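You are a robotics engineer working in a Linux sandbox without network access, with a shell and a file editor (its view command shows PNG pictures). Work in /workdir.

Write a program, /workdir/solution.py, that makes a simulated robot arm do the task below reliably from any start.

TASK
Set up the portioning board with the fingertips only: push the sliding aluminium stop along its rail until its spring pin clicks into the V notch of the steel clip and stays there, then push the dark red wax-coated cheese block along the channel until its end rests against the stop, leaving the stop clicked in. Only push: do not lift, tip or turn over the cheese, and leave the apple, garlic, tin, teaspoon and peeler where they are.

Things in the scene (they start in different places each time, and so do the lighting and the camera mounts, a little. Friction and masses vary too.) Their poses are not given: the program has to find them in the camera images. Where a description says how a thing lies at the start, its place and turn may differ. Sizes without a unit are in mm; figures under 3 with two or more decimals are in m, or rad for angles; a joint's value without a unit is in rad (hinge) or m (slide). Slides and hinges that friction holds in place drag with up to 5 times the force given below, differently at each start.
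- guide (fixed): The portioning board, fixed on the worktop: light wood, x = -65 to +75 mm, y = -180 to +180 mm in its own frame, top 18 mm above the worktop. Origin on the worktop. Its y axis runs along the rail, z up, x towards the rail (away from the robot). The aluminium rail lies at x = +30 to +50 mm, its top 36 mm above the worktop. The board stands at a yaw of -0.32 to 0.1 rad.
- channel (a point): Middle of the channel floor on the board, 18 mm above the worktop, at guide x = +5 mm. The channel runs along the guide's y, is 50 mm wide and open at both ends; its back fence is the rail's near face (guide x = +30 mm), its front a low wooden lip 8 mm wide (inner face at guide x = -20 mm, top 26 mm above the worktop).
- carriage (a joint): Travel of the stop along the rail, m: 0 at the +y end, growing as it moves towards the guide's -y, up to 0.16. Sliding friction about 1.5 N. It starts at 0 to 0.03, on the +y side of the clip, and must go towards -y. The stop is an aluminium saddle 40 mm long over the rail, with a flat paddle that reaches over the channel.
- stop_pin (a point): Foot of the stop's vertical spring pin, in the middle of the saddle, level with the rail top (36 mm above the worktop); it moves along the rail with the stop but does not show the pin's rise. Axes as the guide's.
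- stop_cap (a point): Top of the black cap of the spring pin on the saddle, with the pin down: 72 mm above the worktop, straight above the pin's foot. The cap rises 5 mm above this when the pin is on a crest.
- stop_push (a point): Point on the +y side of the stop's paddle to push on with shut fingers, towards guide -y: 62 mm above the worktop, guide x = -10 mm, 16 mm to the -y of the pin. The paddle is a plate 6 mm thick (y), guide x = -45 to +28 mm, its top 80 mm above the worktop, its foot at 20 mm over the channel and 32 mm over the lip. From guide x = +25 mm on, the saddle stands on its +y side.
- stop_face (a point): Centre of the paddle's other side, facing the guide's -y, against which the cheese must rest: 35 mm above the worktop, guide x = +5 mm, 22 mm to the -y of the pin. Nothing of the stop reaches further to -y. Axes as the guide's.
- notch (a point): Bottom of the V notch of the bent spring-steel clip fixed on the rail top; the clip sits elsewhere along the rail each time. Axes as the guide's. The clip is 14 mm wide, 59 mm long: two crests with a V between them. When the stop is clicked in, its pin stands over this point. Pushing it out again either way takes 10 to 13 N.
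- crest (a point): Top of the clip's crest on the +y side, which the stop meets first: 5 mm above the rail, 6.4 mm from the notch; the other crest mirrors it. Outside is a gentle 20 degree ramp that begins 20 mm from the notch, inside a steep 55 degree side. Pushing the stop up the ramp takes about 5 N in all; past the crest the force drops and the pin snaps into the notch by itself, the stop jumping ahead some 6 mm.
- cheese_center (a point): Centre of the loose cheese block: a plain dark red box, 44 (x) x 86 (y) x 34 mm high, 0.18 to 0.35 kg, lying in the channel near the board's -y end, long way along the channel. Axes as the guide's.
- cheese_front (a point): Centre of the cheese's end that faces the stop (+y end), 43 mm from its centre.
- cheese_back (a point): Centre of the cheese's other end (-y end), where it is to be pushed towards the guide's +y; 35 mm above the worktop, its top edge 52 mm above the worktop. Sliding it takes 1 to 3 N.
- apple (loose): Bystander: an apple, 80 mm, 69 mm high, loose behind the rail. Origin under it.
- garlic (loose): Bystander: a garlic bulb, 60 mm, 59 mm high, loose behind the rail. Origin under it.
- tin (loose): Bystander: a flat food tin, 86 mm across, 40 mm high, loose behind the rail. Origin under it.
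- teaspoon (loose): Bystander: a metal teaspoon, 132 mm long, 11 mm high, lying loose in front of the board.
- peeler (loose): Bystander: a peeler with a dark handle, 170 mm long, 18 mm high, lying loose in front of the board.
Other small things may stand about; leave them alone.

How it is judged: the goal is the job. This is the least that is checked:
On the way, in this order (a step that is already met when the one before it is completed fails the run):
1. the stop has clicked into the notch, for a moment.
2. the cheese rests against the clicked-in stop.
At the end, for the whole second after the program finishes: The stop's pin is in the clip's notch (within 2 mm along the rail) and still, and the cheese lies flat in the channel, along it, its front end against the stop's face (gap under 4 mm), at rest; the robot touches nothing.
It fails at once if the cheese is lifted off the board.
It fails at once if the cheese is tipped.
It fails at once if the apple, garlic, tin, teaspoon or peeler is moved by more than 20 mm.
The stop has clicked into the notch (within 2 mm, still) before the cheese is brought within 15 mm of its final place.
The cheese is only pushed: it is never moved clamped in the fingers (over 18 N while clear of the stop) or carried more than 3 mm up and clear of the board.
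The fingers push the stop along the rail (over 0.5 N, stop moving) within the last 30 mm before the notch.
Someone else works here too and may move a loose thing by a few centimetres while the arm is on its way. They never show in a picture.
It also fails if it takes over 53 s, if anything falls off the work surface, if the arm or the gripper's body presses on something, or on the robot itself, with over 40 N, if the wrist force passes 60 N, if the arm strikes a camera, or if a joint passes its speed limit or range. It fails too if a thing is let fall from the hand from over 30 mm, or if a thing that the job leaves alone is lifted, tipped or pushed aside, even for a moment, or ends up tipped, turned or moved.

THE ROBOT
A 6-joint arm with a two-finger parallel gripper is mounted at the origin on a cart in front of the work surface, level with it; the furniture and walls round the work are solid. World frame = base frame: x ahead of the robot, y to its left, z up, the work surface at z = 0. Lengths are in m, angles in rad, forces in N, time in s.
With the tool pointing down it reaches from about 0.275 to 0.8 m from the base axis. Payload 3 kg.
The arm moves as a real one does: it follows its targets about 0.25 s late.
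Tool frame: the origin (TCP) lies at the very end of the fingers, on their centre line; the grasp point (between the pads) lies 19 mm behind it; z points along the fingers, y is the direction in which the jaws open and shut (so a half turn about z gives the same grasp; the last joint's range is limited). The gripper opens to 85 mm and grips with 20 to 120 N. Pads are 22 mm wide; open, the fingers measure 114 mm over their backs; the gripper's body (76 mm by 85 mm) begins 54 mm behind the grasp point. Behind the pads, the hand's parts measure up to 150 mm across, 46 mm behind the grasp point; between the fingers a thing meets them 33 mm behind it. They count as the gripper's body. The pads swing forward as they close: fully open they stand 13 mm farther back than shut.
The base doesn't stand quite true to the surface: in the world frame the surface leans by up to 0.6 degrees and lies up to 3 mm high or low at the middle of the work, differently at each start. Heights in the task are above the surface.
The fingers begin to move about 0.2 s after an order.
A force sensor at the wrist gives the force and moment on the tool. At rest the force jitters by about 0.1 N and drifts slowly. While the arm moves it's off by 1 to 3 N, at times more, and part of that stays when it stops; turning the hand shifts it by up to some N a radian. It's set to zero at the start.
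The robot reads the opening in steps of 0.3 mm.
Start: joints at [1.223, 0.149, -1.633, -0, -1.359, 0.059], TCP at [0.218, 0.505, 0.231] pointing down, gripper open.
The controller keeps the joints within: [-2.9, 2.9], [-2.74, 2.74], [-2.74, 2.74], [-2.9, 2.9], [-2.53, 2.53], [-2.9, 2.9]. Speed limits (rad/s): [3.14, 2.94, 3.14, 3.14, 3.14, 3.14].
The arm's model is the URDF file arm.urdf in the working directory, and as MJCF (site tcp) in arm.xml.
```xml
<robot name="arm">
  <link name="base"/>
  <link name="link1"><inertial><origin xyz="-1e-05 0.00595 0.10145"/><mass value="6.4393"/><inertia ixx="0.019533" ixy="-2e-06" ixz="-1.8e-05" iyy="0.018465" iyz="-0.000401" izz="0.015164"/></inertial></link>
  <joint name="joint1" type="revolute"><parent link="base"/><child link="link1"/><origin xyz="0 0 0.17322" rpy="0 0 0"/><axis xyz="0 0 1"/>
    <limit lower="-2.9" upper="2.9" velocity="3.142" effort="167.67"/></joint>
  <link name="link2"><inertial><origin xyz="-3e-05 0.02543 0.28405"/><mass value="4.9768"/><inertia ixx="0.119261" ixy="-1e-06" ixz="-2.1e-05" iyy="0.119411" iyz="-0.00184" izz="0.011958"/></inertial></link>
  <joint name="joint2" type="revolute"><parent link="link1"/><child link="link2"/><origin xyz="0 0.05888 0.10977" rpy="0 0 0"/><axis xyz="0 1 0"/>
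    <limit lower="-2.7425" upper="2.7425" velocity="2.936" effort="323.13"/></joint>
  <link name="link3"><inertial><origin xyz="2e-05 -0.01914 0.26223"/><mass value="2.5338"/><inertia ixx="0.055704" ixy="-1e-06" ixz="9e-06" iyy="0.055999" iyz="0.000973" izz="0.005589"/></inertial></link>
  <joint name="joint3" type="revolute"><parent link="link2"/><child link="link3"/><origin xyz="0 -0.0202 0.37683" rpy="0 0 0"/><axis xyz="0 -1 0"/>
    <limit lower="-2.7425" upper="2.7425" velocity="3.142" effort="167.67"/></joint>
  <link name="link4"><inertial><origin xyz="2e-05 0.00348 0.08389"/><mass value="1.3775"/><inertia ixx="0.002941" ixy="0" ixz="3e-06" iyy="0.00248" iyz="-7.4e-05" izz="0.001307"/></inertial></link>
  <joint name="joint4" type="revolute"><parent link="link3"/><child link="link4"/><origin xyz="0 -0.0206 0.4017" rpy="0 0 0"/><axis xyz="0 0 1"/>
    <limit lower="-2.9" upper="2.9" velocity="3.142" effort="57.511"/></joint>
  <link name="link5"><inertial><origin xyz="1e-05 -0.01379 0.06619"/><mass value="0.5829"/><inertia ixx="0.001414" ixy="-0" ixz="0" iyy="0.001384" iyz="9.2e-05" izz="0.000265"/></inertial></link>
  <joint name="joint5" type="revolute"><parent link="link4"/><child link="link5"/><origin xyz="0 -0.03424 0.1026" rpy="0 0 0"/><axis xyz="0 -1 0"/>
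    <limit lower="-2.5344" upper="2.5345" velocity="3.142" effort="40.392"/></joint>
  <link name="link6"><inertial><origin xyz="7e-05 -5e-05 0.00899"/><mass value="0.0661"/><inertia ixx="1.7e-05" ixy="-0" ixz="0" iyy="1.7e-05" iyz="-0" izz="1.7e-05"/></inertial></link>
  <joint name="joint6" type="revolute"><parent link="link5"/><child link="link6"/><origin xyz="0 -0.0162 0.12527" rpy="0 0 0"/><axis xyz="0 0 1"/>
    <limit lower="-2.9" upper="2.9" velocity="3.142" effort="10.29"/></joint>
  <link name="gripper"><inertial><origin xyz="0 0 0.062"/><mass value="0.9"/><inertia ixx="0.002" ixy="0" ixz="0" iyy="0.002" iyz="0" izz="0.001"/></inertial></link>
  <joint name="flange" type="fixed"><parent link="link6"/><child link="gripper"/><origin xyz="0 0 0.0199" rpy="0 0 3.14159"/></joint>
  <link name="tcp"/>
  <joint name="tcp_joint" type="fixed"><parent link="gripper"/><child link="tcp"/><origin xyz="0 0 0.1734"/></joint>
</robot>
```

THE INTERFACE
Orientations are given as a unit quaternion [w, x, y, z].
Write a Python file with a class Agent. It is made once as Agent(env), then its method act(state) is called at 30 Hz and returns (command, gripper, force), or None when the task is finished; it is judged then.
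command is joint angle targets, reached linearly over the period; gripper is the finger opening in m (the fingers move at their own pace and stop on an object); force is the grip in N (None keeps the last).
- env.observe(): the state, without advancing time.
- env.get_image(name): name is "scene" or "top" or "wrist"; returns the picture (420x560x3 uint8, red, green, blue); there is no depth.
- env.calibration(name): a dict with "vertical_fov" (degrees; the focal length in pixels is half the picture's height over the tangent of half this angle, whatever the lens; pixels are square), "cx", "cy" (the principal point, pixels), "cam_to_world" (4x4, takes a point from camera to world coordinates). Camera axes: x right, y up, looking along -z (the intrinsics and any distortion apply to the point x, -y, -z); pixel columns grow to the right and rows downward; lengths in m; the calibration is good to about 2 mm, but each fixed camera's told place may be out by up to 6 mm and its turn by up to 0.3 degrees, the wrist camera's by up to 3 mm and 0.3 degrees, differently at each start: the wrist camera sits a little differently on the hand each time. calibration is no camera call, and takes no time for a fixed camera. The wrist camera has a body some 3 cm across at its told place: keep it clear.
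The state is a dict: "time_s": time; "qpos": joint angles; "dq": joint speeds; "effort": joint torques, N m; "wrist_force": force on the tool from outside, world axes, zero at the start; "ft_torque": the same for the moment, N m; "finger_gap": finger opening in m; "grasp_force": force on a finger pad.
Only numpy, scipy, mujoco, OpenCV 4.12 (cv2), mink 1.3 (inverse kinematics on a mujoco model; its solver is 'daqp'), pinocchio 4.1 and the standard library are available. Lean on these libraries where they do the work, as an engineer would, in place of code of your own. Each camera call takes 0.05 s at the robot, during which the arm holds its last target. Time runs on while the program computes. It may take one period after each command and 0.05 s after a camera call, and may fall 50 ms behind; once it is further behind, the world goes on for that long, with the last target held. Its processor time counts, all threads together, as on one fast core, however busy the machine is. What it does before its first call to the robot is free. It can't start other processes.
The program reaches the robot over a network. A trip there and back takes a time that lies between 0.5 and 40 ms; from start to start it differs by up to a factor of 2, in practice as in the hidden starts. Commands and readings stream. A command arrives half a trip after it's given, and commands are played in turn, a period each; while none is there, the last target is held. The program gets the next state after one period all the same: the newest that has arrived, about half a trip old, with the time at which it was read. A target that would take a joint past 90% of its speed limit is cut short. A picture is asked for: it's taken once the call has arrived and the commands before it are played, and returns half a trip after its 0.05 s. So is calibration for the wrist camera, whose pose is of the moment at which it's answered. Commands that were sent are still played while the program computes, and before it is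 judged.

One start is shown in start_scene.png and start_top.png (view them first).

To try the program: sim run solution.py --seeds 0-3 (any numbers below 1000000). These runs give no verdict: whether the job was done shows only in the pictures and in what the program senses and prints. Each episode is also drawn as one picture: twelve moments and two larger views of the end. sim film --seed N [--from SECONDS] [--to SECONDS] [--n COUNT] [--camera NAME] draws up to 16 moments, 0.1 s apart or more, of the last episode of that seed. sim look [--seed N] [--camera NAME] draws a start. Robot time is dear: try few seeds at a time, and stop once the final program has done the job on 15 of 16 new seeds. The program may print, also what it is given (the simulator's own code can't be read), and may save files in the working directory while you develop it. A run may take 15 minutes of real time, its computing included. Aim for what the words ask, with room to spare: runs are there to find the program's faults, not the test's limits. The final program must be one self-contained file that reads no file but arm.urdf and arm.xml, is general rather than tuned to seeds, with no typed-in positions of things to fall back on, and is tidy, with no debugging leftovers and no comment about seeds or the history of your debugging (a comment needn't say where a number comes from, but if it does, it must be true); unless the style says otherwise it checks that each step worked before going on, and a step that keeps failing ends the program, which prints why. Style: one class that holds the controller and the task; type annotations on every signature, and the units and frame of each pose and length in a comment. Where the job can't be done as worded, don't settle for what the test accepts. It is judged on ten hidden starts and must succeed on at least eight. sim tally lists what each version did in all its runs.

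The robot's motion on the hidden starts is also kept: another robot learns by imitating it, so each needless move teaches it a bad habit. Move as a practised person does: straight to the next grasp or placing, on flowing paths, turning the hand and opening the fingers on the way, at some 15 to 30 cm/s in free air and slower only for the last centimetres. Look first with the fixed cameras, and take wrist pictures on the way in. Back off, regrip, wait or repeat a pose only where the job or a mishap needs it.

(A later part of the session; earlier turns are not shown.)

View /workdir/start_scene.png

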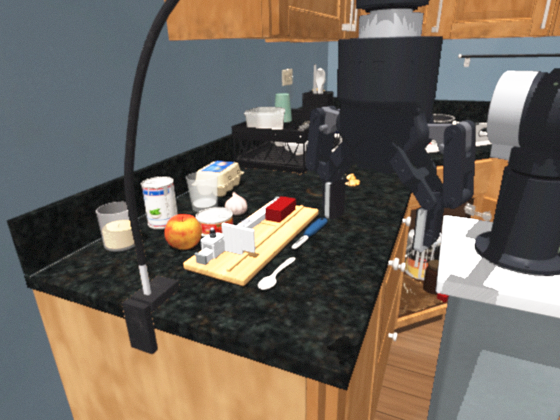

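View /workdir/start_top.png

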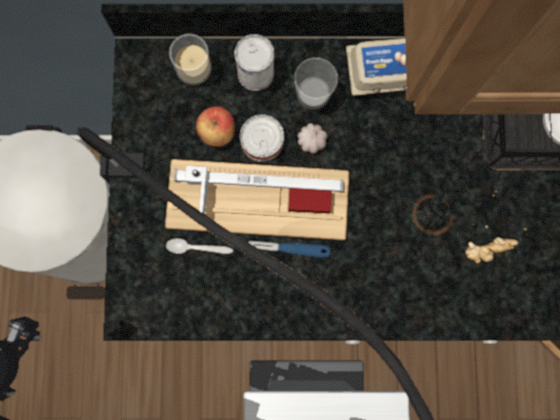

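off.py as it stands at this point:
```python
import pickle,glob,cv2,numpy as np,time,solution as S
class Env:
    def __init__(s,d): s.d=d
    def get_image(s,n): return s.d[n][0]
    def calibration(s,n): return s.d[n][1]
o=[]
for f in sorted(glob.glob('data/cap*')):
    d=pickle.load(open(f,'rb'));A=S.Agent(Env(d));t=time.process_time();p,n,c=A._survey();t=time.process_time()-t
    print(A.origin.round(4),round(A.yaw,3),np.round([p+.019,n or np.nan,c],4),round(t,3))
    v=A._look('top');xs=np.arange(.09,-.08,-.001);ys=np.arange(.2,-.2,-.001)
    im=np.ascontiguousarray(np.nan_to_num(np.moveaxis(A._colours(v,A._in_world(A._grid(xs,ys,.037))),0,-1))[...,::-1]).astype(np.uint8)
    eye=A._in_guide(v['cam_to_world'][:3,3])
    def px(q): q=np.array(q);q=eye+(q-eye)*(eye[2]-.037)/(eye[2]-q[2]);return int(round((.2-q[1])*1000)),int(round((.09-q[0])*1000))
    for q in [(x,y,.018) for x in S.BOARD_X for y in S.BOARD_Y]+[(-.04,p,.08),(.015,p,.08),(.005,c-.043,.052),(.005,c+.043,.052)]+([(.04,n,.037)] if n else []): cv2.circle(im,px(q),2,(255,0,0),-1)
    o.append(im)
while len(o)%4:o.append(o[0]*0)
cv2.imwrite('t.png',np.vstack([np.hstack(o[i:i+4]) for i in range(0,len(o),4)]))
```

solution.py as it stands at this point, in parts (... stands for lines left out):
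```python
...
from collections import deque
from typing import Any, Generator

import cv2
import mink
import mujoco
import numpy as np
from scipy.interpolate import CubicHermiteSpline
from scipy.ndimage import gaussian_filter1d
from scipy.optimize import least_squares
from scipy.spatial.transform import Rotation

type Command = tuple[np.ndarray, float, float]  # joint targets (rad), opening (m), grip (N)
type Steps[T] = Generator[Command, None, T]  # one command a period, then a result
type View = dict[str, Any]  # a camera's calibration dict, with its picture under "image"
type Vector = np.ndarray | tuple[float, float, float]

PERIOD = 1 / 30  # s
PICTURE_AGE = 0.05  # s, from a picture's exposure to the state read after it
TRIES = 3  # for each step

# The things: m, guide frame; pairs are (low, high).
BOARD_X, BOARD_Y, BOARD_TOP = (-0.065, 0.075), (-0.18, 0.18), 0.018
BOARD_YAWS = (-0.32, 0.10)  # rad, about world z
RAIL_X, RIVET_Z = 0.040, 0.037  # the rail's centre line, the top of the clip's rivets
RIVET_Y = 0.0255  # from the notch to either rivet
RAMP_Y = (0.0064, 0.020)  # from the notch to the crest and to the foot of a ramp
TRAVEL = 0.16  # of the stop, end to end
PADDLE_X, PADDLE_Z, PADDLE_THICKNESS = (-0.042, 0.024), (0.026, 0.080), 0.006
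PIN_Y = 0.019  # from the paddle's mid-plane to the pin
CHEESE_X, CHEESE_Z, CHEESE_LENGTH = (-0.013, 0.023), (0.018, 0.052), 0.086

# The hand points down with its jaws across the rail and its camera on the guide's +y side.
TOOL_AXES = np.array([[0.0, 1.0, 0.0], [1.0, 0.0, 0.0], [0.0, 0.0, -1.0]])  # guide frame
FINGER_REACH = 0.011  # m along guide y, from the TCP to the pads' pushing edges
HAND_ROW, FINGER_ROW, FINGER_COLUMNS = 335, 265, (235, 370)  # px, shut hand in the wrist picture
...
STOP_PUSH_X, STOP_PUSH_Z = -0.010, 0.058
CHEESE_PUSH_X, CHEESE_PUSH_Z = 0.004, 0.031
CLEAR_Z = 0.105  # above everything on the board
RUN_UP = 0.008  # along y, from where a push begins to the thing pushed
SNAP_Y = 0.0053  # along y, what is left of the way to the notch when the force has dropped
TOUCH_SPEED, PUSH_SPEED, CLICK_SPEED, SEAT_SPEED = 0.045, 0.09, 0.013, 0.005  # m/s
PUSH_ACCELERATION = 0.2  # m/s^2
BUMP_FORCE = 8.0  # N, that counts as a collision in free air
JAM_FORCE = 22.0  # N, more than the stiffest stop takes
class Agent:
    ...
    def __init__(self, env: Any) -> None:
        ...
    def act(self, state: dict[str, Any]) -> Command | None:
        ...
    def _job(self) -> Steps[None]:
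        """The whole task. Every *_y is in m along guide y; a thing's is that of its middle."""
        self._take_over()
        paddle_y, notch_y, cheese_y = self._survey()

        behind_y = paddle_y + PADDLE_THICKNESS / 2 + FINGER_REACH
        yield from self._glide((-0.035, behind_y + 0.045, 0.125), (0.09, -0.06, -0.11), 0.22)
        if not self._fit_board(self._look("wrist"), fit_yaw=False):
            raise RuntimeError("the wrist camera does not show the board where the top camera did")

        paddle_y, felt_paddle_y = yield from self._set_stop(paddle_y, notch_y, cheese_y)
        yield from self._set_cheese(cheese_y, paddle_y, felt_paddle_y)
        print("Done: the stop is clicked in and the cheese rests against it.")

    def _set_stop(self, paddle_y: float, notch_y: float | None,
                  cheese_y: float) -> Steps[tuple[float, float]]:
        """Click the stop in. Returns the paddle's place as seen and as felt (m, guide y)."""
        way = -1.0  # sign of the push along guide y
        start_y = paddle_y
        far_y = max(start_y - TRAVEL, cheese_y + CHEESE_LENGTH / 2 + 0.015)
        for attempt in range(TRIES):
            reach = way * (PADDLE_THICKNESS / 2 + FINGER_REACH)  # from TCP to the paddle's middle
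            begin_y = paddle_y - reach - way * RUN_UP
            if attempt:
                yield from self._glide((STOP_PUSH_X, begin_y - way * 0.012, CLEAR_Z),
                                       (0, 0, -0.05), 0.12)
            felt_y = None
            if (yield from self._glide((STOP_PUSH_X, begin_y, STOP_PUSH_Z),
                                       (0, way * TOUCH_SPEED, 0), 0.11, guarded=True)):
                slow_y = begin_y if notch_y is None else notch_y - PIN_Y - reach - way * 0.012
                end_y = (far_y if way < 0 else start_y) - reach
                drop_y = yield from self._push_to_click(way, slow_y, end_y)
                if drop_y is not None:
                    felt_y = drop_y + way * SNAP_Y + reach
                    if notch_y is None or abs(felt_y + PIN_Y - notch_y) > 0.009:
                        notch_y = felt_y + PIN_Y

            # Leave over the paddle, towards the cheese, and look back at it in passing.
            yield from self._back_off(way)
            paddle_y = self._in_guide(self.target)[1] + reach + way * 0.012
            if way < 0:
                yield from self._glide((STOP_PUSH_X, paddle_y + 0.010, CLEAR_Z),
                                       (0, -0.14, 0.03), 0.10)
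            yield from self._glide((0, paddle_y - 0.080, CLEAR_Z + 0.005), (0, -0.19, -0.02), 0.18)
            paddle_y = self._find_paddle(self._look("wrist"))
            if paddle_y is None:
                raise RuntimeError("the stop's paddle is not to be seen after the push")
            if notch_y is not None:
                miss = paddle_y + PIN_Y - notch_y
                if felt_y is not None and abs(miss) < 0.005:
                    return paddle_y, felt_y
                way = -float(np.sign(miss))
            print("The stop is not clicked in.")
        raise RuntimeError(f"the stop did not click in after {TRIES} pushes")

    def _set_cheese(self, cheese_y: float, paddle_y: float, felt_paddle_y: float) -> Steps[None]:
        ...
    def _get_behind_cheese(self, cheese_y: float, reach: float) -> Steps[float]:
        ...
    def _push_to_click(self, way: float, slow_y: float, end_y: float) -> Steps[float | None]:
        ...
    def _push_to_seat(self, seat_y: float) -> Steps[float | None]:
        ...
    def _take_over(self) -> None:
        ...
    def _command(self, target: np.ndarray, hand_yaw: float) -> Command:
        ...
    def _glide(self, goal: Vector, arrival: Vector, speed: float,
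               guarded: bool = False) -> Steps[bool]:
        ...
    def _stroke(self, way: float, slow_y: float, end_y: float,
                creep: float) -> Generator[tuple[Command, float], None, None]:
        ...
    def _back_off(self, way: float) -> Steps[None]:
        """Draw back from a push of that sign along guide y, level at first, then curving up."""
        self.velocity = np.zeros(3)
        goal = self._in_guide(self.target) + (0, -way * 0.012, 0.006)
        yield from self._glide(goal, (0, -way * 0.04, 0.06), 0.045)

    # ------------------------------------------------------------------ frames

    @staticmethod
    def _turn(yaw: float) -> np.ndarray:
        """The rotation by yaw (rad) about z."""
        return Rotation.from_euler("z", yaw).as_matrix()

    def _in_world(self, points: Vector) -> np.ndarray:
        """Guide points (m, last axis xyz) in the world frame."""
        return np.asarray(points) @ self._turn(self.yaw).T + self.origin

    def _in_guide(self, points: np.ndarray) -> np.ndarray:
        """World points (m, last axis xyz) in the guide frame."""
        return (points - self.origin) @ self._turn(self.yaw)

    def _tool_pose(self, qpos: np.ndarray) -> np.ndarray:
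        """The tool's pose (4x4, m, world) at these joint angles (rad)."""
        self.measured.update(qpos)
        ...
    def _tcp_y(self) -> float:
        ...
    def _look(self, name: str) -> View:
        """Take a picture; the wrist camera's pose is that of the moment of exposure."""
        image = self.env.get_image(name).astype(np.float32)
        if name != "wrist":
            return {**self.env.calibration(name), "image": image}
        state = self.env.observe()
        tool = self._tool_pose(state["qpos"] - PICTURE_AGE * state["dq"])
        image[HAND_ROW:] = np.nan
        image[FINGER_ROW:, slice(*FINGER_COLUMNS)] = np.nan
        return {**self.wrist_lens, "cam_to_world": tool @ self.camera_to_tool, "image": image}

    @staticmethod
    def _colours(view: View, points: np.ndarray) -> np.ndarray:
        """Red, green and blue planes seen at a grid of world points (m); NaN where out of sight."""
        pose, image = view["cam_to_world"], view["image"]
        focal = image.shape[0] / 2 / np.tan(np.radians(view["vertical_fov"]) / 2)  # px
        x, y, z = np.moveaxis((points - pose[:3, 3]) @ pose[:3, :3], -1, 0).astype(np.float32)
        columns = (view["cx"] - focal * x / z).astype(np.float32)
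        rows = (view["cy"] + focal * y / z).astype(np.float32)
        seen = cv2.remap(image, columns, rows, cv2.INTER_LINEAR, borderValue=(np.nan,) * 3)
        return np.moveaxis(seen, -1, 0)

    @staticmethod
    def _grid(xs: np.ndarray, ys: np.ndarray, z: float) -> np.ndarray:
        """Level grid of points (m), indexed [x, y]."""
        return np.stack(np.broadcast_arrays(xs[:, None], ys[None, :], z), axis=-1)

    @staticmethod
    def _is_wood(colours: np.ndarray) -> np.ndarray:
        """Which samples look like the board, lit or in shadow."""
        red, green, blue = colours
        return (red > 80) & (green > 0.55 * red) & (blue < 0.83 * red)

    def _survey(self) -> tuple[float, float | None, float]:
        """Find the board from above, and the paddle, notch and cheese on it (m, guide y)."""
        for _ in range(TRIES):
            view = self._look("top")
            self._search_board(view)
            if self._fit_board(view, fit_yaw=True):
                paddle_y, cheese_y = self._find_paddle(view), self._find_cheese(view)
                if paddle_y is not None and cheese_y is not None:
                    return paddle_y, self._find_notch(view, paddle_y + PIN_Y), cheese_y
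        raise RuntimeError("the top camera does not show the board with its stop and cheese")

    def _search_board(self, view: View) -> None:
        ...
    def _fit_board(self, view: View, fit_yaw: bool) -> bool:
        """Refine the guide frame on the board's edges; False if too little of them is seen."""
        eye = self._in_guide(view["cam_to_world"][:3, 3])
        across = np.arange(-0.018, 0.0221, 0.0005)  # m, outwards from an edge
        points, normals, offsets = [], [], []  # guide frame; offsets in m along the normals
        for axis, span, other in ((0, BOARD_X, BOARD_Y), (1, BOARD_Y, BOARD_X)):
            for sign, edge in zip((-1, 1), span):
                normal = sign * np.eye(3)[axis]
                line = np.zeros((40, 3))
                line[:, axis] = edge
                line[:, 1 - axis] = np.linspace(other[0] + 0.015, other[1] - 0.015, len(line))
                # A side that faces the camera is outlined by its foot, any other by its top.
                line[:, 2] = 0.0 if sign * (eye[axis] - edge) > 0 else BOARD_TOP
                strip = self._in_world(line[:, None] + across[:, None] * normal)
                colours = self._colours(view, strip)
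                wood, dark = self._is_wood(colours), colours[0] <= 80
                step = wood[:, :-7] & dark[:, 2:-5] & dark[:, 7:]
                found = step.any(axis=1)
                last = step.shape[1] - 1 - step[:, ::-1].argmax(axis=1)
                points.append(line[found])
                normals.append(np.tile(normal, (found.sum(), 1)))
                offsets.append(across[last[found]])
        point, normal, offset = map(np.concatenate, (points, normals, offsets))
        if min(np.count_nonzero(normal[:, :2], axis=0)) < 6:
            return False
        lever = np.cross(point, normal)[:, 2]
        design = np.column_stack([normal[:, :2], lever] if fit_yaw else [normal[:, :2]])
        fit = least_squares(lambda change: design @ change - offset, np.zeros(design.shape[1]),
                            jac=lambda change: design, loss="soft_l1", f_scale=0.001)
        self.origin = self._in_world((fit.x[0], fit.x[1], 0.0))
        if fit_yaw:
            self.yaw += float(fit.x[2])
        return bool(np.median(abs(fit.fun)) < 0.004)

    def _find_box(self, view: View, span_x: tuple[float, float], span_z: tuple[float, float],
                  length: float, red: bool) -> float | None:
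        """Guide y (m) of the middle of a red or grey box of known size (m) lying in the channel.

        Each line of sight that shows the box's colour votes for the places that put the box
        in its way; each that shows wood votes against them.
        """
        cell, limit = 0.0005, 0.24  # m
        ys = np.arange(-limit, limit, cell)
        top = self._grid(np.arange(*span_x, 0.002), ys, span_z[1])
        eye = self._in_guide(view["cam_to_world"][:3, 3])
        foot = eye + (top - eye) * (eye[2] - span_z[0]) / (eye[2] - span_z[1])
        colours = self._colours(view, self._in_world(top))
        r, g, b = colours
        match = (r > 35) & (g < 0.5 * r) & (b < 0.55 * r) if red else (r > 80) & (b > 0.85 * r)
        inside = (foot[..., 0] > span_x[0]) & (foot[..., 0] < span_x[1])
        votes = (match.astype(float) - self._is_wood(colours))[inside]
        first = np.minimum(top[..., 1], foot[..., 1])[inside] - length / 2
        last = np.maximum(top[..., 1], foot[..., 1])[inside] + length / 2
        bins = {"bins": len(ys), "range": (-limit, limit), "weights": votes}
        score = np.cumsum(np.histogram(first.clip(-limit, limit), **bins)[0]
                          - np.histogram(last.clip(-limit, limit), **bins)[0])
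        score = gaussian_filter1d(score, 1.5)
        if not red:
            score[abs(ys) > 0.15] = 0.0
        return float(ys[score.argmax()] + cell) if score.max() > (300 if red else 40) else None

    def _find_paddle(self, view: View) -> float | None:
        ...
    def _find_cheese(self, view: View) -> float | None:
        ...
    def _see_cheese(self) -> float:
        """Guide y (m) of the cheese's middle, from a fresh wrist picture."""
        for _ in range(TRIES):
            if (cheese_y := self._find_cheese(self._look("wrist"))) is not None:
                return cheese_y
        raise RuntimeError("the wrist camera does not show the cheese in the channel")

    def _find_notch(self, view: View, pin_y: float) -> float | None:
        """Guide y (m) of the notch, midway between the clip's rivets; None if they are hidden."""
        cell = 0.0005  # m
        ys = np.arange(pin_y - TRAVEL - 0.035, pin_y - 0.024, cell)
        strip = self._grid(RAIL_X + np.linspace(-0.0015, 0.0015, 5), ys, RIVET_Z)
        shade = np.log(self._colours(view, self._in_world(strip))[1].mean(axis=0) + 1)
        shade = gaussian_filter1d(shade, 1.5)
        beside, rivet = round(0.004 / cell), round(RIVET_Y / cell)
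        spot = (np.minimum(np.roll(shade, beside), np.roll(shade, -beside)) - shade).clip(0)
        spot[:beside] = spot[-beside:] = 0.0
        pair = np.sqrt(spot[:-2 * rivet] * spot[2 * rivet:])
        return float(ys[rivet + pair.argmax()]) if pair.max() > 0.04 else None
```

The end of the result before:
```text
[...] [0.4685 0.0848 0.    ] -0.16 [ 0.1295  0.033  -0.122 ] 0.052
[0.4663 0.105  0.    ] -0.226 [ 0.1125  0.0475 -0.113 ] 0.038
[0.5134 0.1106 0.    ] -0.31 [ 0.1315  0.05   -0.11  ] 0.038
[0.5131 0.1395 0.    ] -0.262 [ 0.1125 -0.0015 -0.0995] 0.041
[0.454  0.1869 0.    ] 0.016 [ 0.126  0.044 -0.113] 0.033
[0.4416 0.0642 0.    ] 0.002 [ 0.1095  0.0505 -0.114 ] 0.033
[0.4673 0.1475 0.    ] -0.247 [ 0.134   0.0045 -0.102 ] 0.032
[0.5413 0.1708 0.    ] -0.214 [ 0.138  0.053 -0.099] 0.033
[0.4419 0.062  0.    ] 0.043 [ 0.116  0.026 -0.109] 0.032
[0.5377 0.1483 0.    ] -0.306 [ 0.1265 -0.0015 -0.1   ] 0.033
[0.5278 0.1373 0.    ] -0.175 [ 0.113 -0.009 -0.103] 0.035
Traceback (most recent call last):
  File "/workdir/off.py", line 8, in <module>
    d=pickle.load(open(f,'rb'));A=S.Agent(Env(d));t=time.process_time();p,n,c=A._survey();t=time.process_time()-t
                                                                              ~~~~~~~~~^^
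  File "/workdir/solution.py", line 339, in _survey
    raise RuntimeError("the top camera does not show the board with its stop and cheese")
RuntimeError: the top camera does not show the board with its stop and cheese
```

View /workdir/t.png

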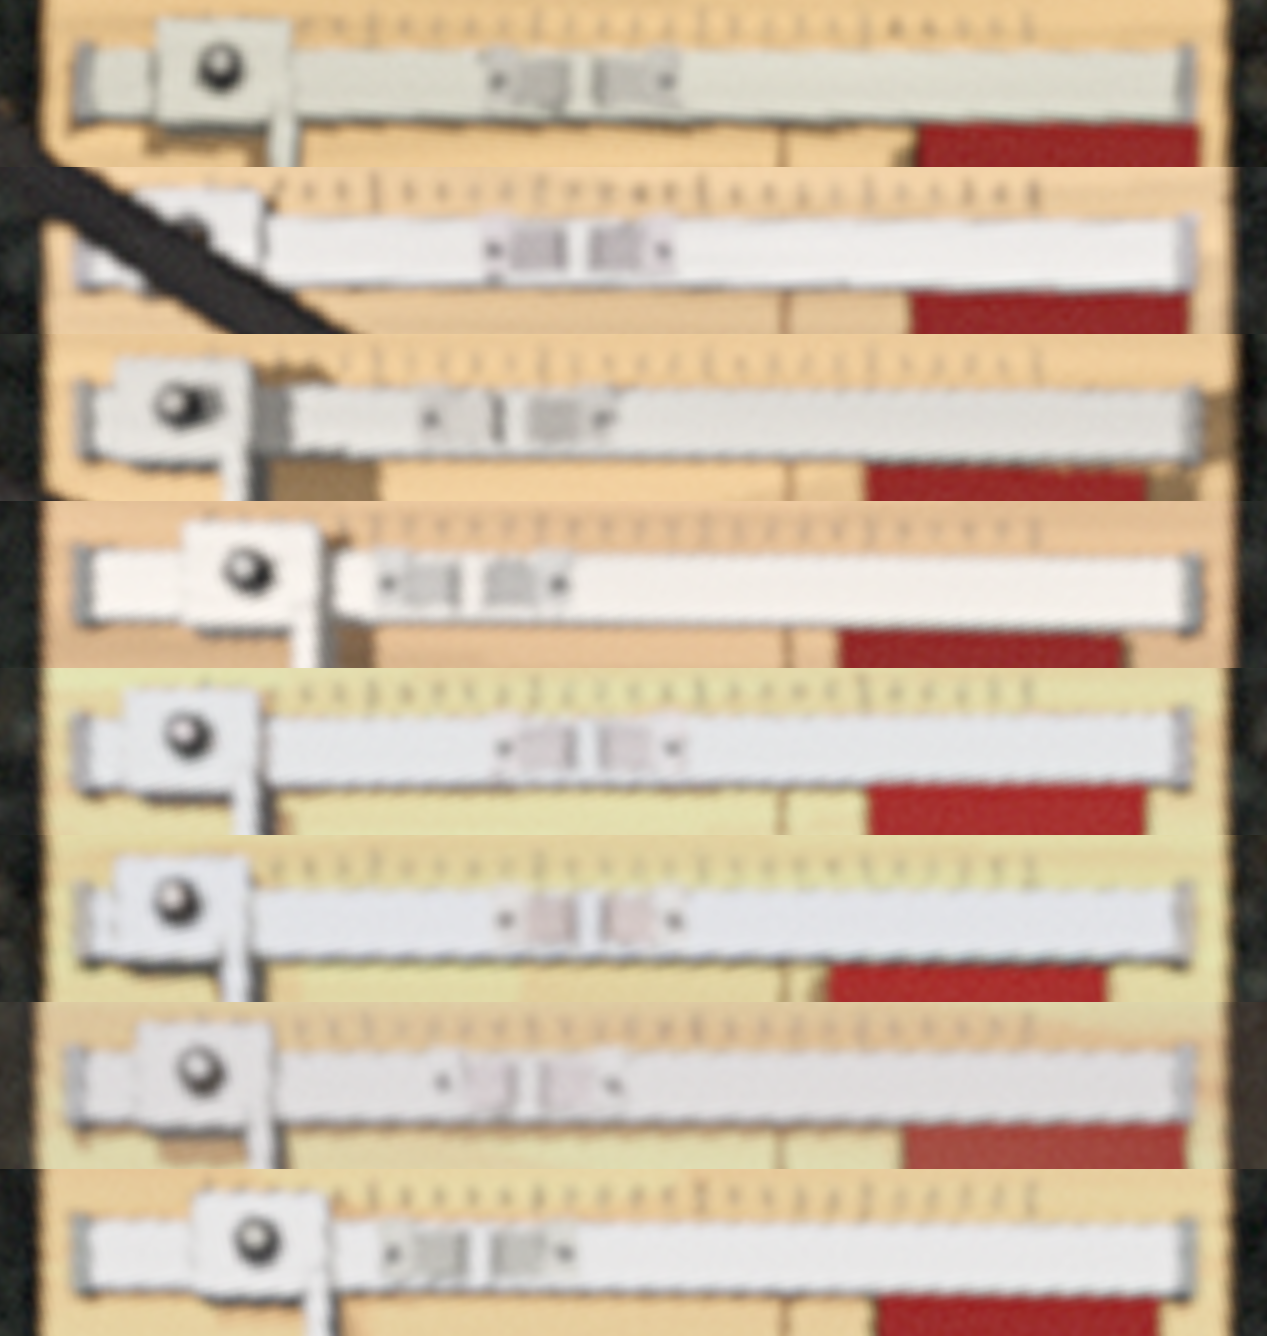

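```bash
cd /workdir; python - <<'E'
s=open('off.py').read()
s=s.replace("p,n,c=A._survey();t=time.process_time()-t","v=A._look('top');A._search_board(v);ok=A._fit_board(v,True);p=A._find_paddle(v) or 0.1;c=A._find_cheese(v) or 0;n=A._find_notch(v,p+.019);t=time.process_time()-t;print(ok,np.nanmedian(A._colours(v,A._in_world(A._grid(np.arange(-.05,0,.002),np.arange(-.04,.08,.002),.018))),axis=(1,2)),np.nanmedian(A._colours(v,A._in_world(A._grid(np.arange(-.005,.015,.002),c+np.arange(-.03,.03,.002),.052))),axis=(1,2)),end=' ')")
open('off.py','w').write(s)
E
python off.py
```

View /workdir/t.png

```text
True [226.00879 191.66406 139.98438] [147.9961    43.23242   40.757324] [0.4851 0.0966 0.    ] 0.076 [ 0.1245  0.017  -0.125 ] 0.044
True [216.84766 185.9375  145.39746] [145.87695   43.308594  42.731934] [0.4468 0.1452 0.    ] -0.073 [ 0.1315  0.0175 -0.1225] 0.044
True [226.75977 193.59375 146.18164] [148.5       43.72705   41.779297] [0.4659 0.1346 0.    ] -0.281 [ 0.1345  0.0365 -0.11  ] 0.044
True [223.10742 187.53857 147.4043 ] [147.86328  45.23633  44.33789] [0.466  0.1224 0.    ] -0.316 [ 0.115   0.05   -0.1015] 0.038
True [226.5625  211.47363 164.82715] [167.28467   48.969727  47.617188] [0.4916 0.1152 0.    ] -0.295 [ 0.132   0.0135 -0.111 ] 0.037
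True [224.82617 216.875   167.21484] [168.       48.44922  46.48633] [0.5301 0.1173 0.    ] -0.207 [ 0.1355  0.014  -0.0985] 0.038
True [221.99219 213.      170.78906] [163.3125   74.10986  64.59863] [0.4685 0.0848 0.    ] -0.16 [ 0.1295  0.033  -0.122 ] 0.038
True [229.94922 205.45312 157.96582] [157.65723   44.512695  44.442383] [0.4663 0.105  0.    ] -0.226 [ 0.1125  0.0475 -0.113 ] 0.039
True [235.30908 200.25    155.8789 ] [146.58203   42.953125  42.948242] [0.5134 0.1106 0.    ] -0.31 [ 0.1315  0.05   -0.11  ] 0.04
True [222.31104 186.43457 140.8789 ] [152.1084   65.5      56.76953] [0.5131 0.1395 0.    ] -0.262 [ 0.1125 -0.0015 -0.0995] 0.038
True [222.4961  208.38232 157.01318] [167.25781  47.61328  45.86377] [0.454  0.1869 0.    ] 0.016 [ 0.126  0.044 -0.113] 0.034
True [227.56055 201.91064 155.50684] [160.0625    46.3125    44.591797] [0.4416 0.0642 0.    ] 0.002 [ 0.1095  0.0505 -0.114 ] 0.035
True [216.96484 185.95166 144.5166 ] [154.97559  44.97461  43.93164] [0.4673 0.1475 0.    ] -0.247 [ 0.134   0.0045 -0.102 ] 0.035
True [220.1875  189.3789  143.95752] [149.9707   70.30078  61.44922] [0.5413 0.1708 0.    ] -0.214 [ 0.138  0.053 -0.099] 0.035
True [217.125   184.7002  139.63184] [149.0957    44.226562  42.910156] [0.4419 0.062  0.    ] 0.043 [ 0.116  0.026 -0.109] 0.036
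True [227.01367 208.99512 164.32422] [174.72559   81.70264   70.305664] [0.5377 0.1483 0.    ] -0.306 [ 0.1265 -0.0015 -0.1   ] 0.035
True [226.8125  201.07324 151.6582 ] [161.90625   46.740234  45.966797] [0.5278 0.1373 0.    ] -0.175 [ 0.113 -0.009 -0.103] 0.037
True [222.73633 186.68066 137.64355] [155.54785   66.58789   54.845215] [0.4777 0.1459 0.    ] -0.169 [ 0.119   0.0145 -0.1255] 0.032
True [208.38574 179.93213 133.79443] [150.75781   44.51953   42.992188] [0.4956 0.1364 0.    ] -0.288 [ 0.1185  0.026  -0.123 ] 0.036
True [220.55566 185.18652 142.60498] [151.125    61.59375  55.30078] [0.5389 0.1878 0.    ] -0.297 [ 0.121  0.037 -0.101] 0.037
True [200.3164  170.21484 127.21094] [142.00781   54.711914  48.820312] [0.4689 0.0897 0.    ] -0.101 [ 0.1095 -0.004  -0.1095] 0.037
True [218.8125  185.24463 145.30469] [156.2666    66.11328   58.374023] [0.5405 0.1431 0.    ] -0.277 [ 0.1345  0.0535 -0.1085] 0.037
True [225.53125 215.      168.03223] [165.        46.941406  46.161133] [0.4684 0.1425 0.    ] -0.051 [ 0.112   0.055  -0.1105] 0.037
True [184.27734 153.60352 109.30176] [154.6582    46.929688  44.929688] [0.472  0.1357 0.    ] -0.274 [ 0.1305  0.0465 -0.1135] 0.048
```

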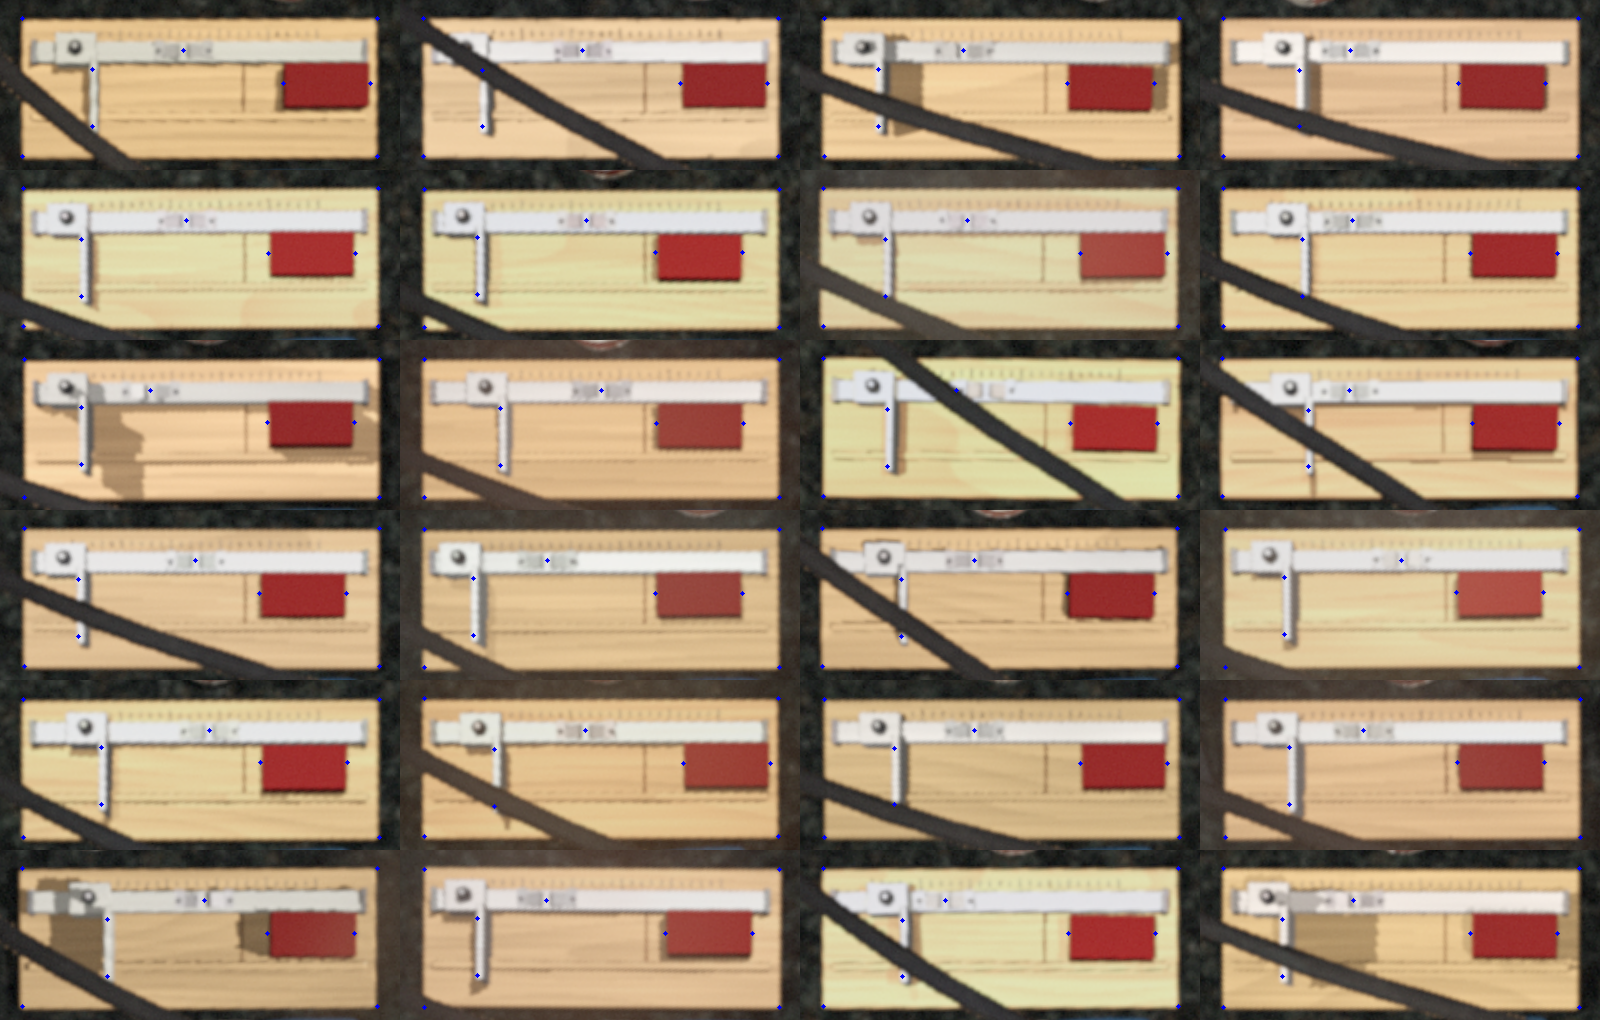

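```bash
cd /workdir; python - <<'E'
s=open('solution.py').read()
def rep(a,b):
    global s
    assert s.count(a)==1,a
    s=s.replace(a,b)
rep('''        image = self.env.get_image(name).astype(np.float32)
        if name != "wrist":
            return {**self.env.calibration(name), "image": image}
        state = self.env.observe()
        tool = self._tool_pose(state["qpos"] - PICTURE_AGE * state["dq"])
''','''        image = self.env.get_image(name)
        if name != "wrist":
            return {**self.env.calibration(name), "image": self._without_haze(image, 104)}
        state = self.env.observe()
        tool = self._tool_pose(state["qpos"] - PICTURE_AGE * state["dq"])
        image = self._without_haze(image, 400)
''')
rep('''    @staticmethod
    def _colours(''','''    @staticmethod
    def _without_haze(image: np.ndarray, window: int) -> np.ndarray:
        """Take off lens glare: the darkest colour within a window (px) wider than the board."""
        small = cv2.resize(image, None, fx=1 / 8, fy=1 / 8, interpolation=cv2.INTER_AREA)
        size = (window // 8 | 1,) * 2
        haze = cv2.blur(cv2.erode(small, np.ones(size, np.uint8)), size)
        return cv2.subtract(image, cv2.resize(haze, image.shape[1::-1])).astype(np.float32)

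    @staticmethod
    def _colours(''')
rep("(red > 80) & (green > 0.55 * red) & (blue < 0.83 * red)","(red > DARK) & (green > 0.55 * red) & (blue < 0.83 * red)")
rep("colours[0] <= 80","colours[0] <= DARK")
rep("TRIES = 3  # for each step\n","TRIES = 3  # for each step\nDARK = 60  # red level, of 255, that parts the worktop from the board even in shadow\n")
rep('''        match = (r > 35) & (g < 0.5 * r) & (b < 0.55 * r) if red else (r > 80) & (b > 0.85 * r)
        inside = (foot[..., 0] > span_x[0]) & (foot[..., 0] < span_x[1])
        votes = (match.astype(float) - self._is_wood(colours))[inside]
''','''        wood = self._is_wood(colours)
        if not wood.any():
            return None
        if red:
            votes = ((r > 25) & (np.maximum(g, b) < 0.45 * r)).astype(float) - wood
        else:
            blueness = b / (r + 1)
            divide = (np.median(blueness[wood]) + 0.92) / 2
            votes = np.where(r > DARK, ((blueness - divide) / 0.05).clip(-1, 1), 0.0)
        inside = (foot[..., 0] > span_x[0]) & (foot[..., 0] < span_x[1])
        votes = votes[inside]
''')
i=s.index("    def _find_notch")
s=s[:i]+'''    def _find_notch(self, view: View, pin_y: float) -> tuple[float, bool]:
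        """Guide y (m) of the notch, midway between the clip's rivets, and whether both were seen.

        If they were not, the place is the first on the stop's way where the notch could be.
        """
        cell = 0.0005  # m
        ys = np.arange(pin_y - TRAVEL - 0.035, pin_y - 0.024, cell)
        strip = self._grid(RAIL_X + np.linspace(-0.0015, 0.0015, 5), ys, RIVET_Z)
        level = gaussian_filter1d(self._colours(view, self._in_world(strip))[1].mean(axis=0), 1.5)
        beside, rivet = round(0.004 / cell), round(RIVET_Y / cell)
        hidden = maximum_filter1d(level < 0.3 * np.median(level), 3 * beside)
        spot = 1 - level / (np.minimum(np.roll(level, beside), np.roll(level, -beside)) + 1)
        spot = np.where(hidden, 0.0, spot.clip(0))
        spot[:beside] = spot[-beside:] = 0.0
        notch_ys = ys[rivet:-rivet]
        pair = np.sqrt(spot[:-2 * rivet] * spot[2 * rivet:])
        self.dbg = pair
        if pair.max() > 0.06:
            return float(notch_ys[pair.argmax()]), True
        maybe = hidden | (spot > 0.04)
        possible = notch_ys[maybe[:-2 * rivet] & maybe[2 * rivet:]]
        return float(possible.max() if possible.size else notch_ys.max()), False
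'''
rep("import gaussian_filter1d","import gaussian_filter1d, maximum_filter1d")
rep("paddle_y, notch_y, cheese_y = self._survey()","paddle_y, cheese_y, notch_y, notch_seen = self._survey()")
rep("self._set_stop(paddle_y, notch_y, cheese_y)","self._set_stop(paddle_y, cheese_y, notch_y, notch_seen)")
rep('''paddle_y: float, notch_y: float | None,
                  cheese_y: float)''','''paddle_y: float, cheese_y: float, notch_y: float,
                  notch_seen: bool)''')
rep("begin_y if notch_y is None else notch_y","notch_y")
rep('''                    if notch_y is None or abs(felt_y + PIN_Y - notch_y) > 0.009:
                        notch_y = felt_y + PIN_Y
''','''                    if not notch_seen or abs(felt_y + PIN_Y - notch_y) > 0.009:
                        notch_y, notch_seen = felt_y + PIN_Y, False
''')
rep('''            if notch_y is not None:
                miss = paddle_y + PIN_Y - notch_y
                if felt_y is not None and abs(miss) < 0.005:
                    return paddle_y, felt_y
                way = -float(np.sign(miss))
''','''            miss = paddle_y + PIN_Y - notch_y
            if felt_y is not None and abs(miss) < (0.005 if notch_seen else 0.008):
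                return paddle_y, felt_y
            way = -1.0 if miss > 0 else 1.0
''')
rep('''tuple[float, float | None, float]:
        """Find the board from above, and the paddle, notch and cheese on it (m, guide y)."""''','''tuple[float, float, float, bool]:
        """Find the board from above; return paddle, cheese and notch (m, guide y), notch seen."""''')
rep("paddle_y, self._find_notch(view, paddle_y + PIN_Y), cheese_y","paddle_y, cheese_y, *self._find_notch(view, paddle_y + PIN_Y)")
rep("RAMP_Y = (0.0064, 0.020)  # from the notch to the crest and to the foot of a ramp\n","")
rep("        return float(ys[score.argmax()]","        self.sc = score.max()\n        return float(ys[score.argmax()]")
open('solution.py','w').write(s)
s=open('off.py').read()
rep("p=A._find_paddle(v) or 0.1;c=A._find_cheese(v) or 0;n=A._find_notch(v,p+.019)","p=A._find_paddle(v) or 0.1;s1=A.sc;c=A._find_cheese(v) or 0;s2=A.sc;n,seen=A._find_notch(v,p+.019);k=A.dbg.argmax();z=A.dbg.copy();z[max(k-8,0):k+8]=0;print(round(s1),round(s2),seen,A.dbg.max().round(3),z.max().round(3),end=' ')")
s=s.replace("print(ok,np","(ok,np").replace(",end=' ')\n    print",")\n    print")
open('off.py','w').write(s)
E
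python off.py
```

View /workdir/t.png

```text
434 2553 True 0.152 0.034 [0.4851 0.0968 0.    ] 0.076 [ 0.1245  0.017  -0.125 ] 0.078
459 2454 True 0.133 0.022 [0.4468 0.1453 0.    ] -0.074 [ 0.1315  0.0175 -0.123 ] 0.062
313 2544 True 0.183 0.04 [0.4658 0.1347 0.    ] -0.281 [ 0.135   0.0365 -0.11  ] 0.063
450 2610 True 0.18 0.037 [0.4659 0.1226 0.    ] -0.315 [ 0.115   0.0495 -0.102 ] 0.062
552 2420 True 0.126 0.03 [0.4915 0.1153 0.    ] -0.294 [ 0.132   0.0135 -0.111 ] 0.063
496 2365 True 0.145 0.03 [0.5301 0.1174 0.    ] -0.206 [ 0.1355  0.0135 -0.0985] 0.063
484 2423 True 0.142 0.03 [0.469  0.0854 0.    ] -0.162 [ 0.129   0.0325 -0.1225] 0.061
428 2531 True 0.156 0.028 [0.4662 0.1051 0.    ] -0.226 [ 0.1125  0.0475 -0.113 ] 0.063
602 2315 True 0.128 0.034 [0.5134 0.1105 0.    ] -0.31 [ 0.1315  0.05   -0.1105] 0.067
626 2500 True 0.132 0.026 [0.5133 0.1398 0.    ] -0.262 [ 0.112  -0.0015 -0.0995] 0.045
536 2495 False 0.029 0.027 [0.454  0.1869 0.    ] 0.015 [ 0.126   0.0465 -0.113 ] 0.056
254 2483 True 0.148 0.023 [0.4414 0.0644 0.    ] 0.002 [ 0.109   0.0505 -0.114 ] 0.05
440 2518 True 0.135 0.027 [0.4673 0.1476 0.    ] -0.248 [ 0.134   0.0045 -0.102 ] 0.048
807 2486 True 0.169 0.029 [0.5407 0.1716 0.    ] -0.214 [ 0.1375  0.0525 -0.099 ] 0.048
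267 2595 True 0.166 0.029 [0.4418 0.0621 0.    ] 0.043 [ 0.116  0.026 -0.109] 0.045
531 2331 True 0.157 0.032 [0.5392 0.1479 0.    ] -0.303 [ 0.1265 -0.0015 -0.0995] 0.044
542 2338 True 0.136 0.029 [0.5277 0.1375 0.    ] -0.174 [ 0.113  -0.009  -0.1035] 0.044
401 2452 True 0.182 0.037 [0.4776 0.1464 0.    ] -0.168 [ 0.1185  0.014  -0.126 ] 0.044
638 2461 True 0.131 0.027 [0.4956 0.1365 0.    ] -0.287 [ 0.1185  0.026  -0.123 ] 0.047
755 2331 True 0.151 0.023 [0.5389 0.1879 0.    ] -0.295 [ 0.1205  0.037  -0.101 ] 0.045
504 2564 True 0.17 0.054 [0.4691 0.0904 0.    ] -0.1 [ 0.109  -0.0045 -0.1115] 0.048
690 2552 True 0.148 0.023 [0.5417 0.1424 0.    ] -0.284 [ 0.135   0.0545 -0.1075] 0.047
327 2485 True 0.126 0.027 [0.4683 0.1426 0.    ] -0.051 [ 0.112   0.055  -0.1105] 0.048
450 2540 True 0.137 0.052 [0.472  0.1357 0.    ] -0.273 [ 0.131   0.0465 -0.1135] 0.05
```

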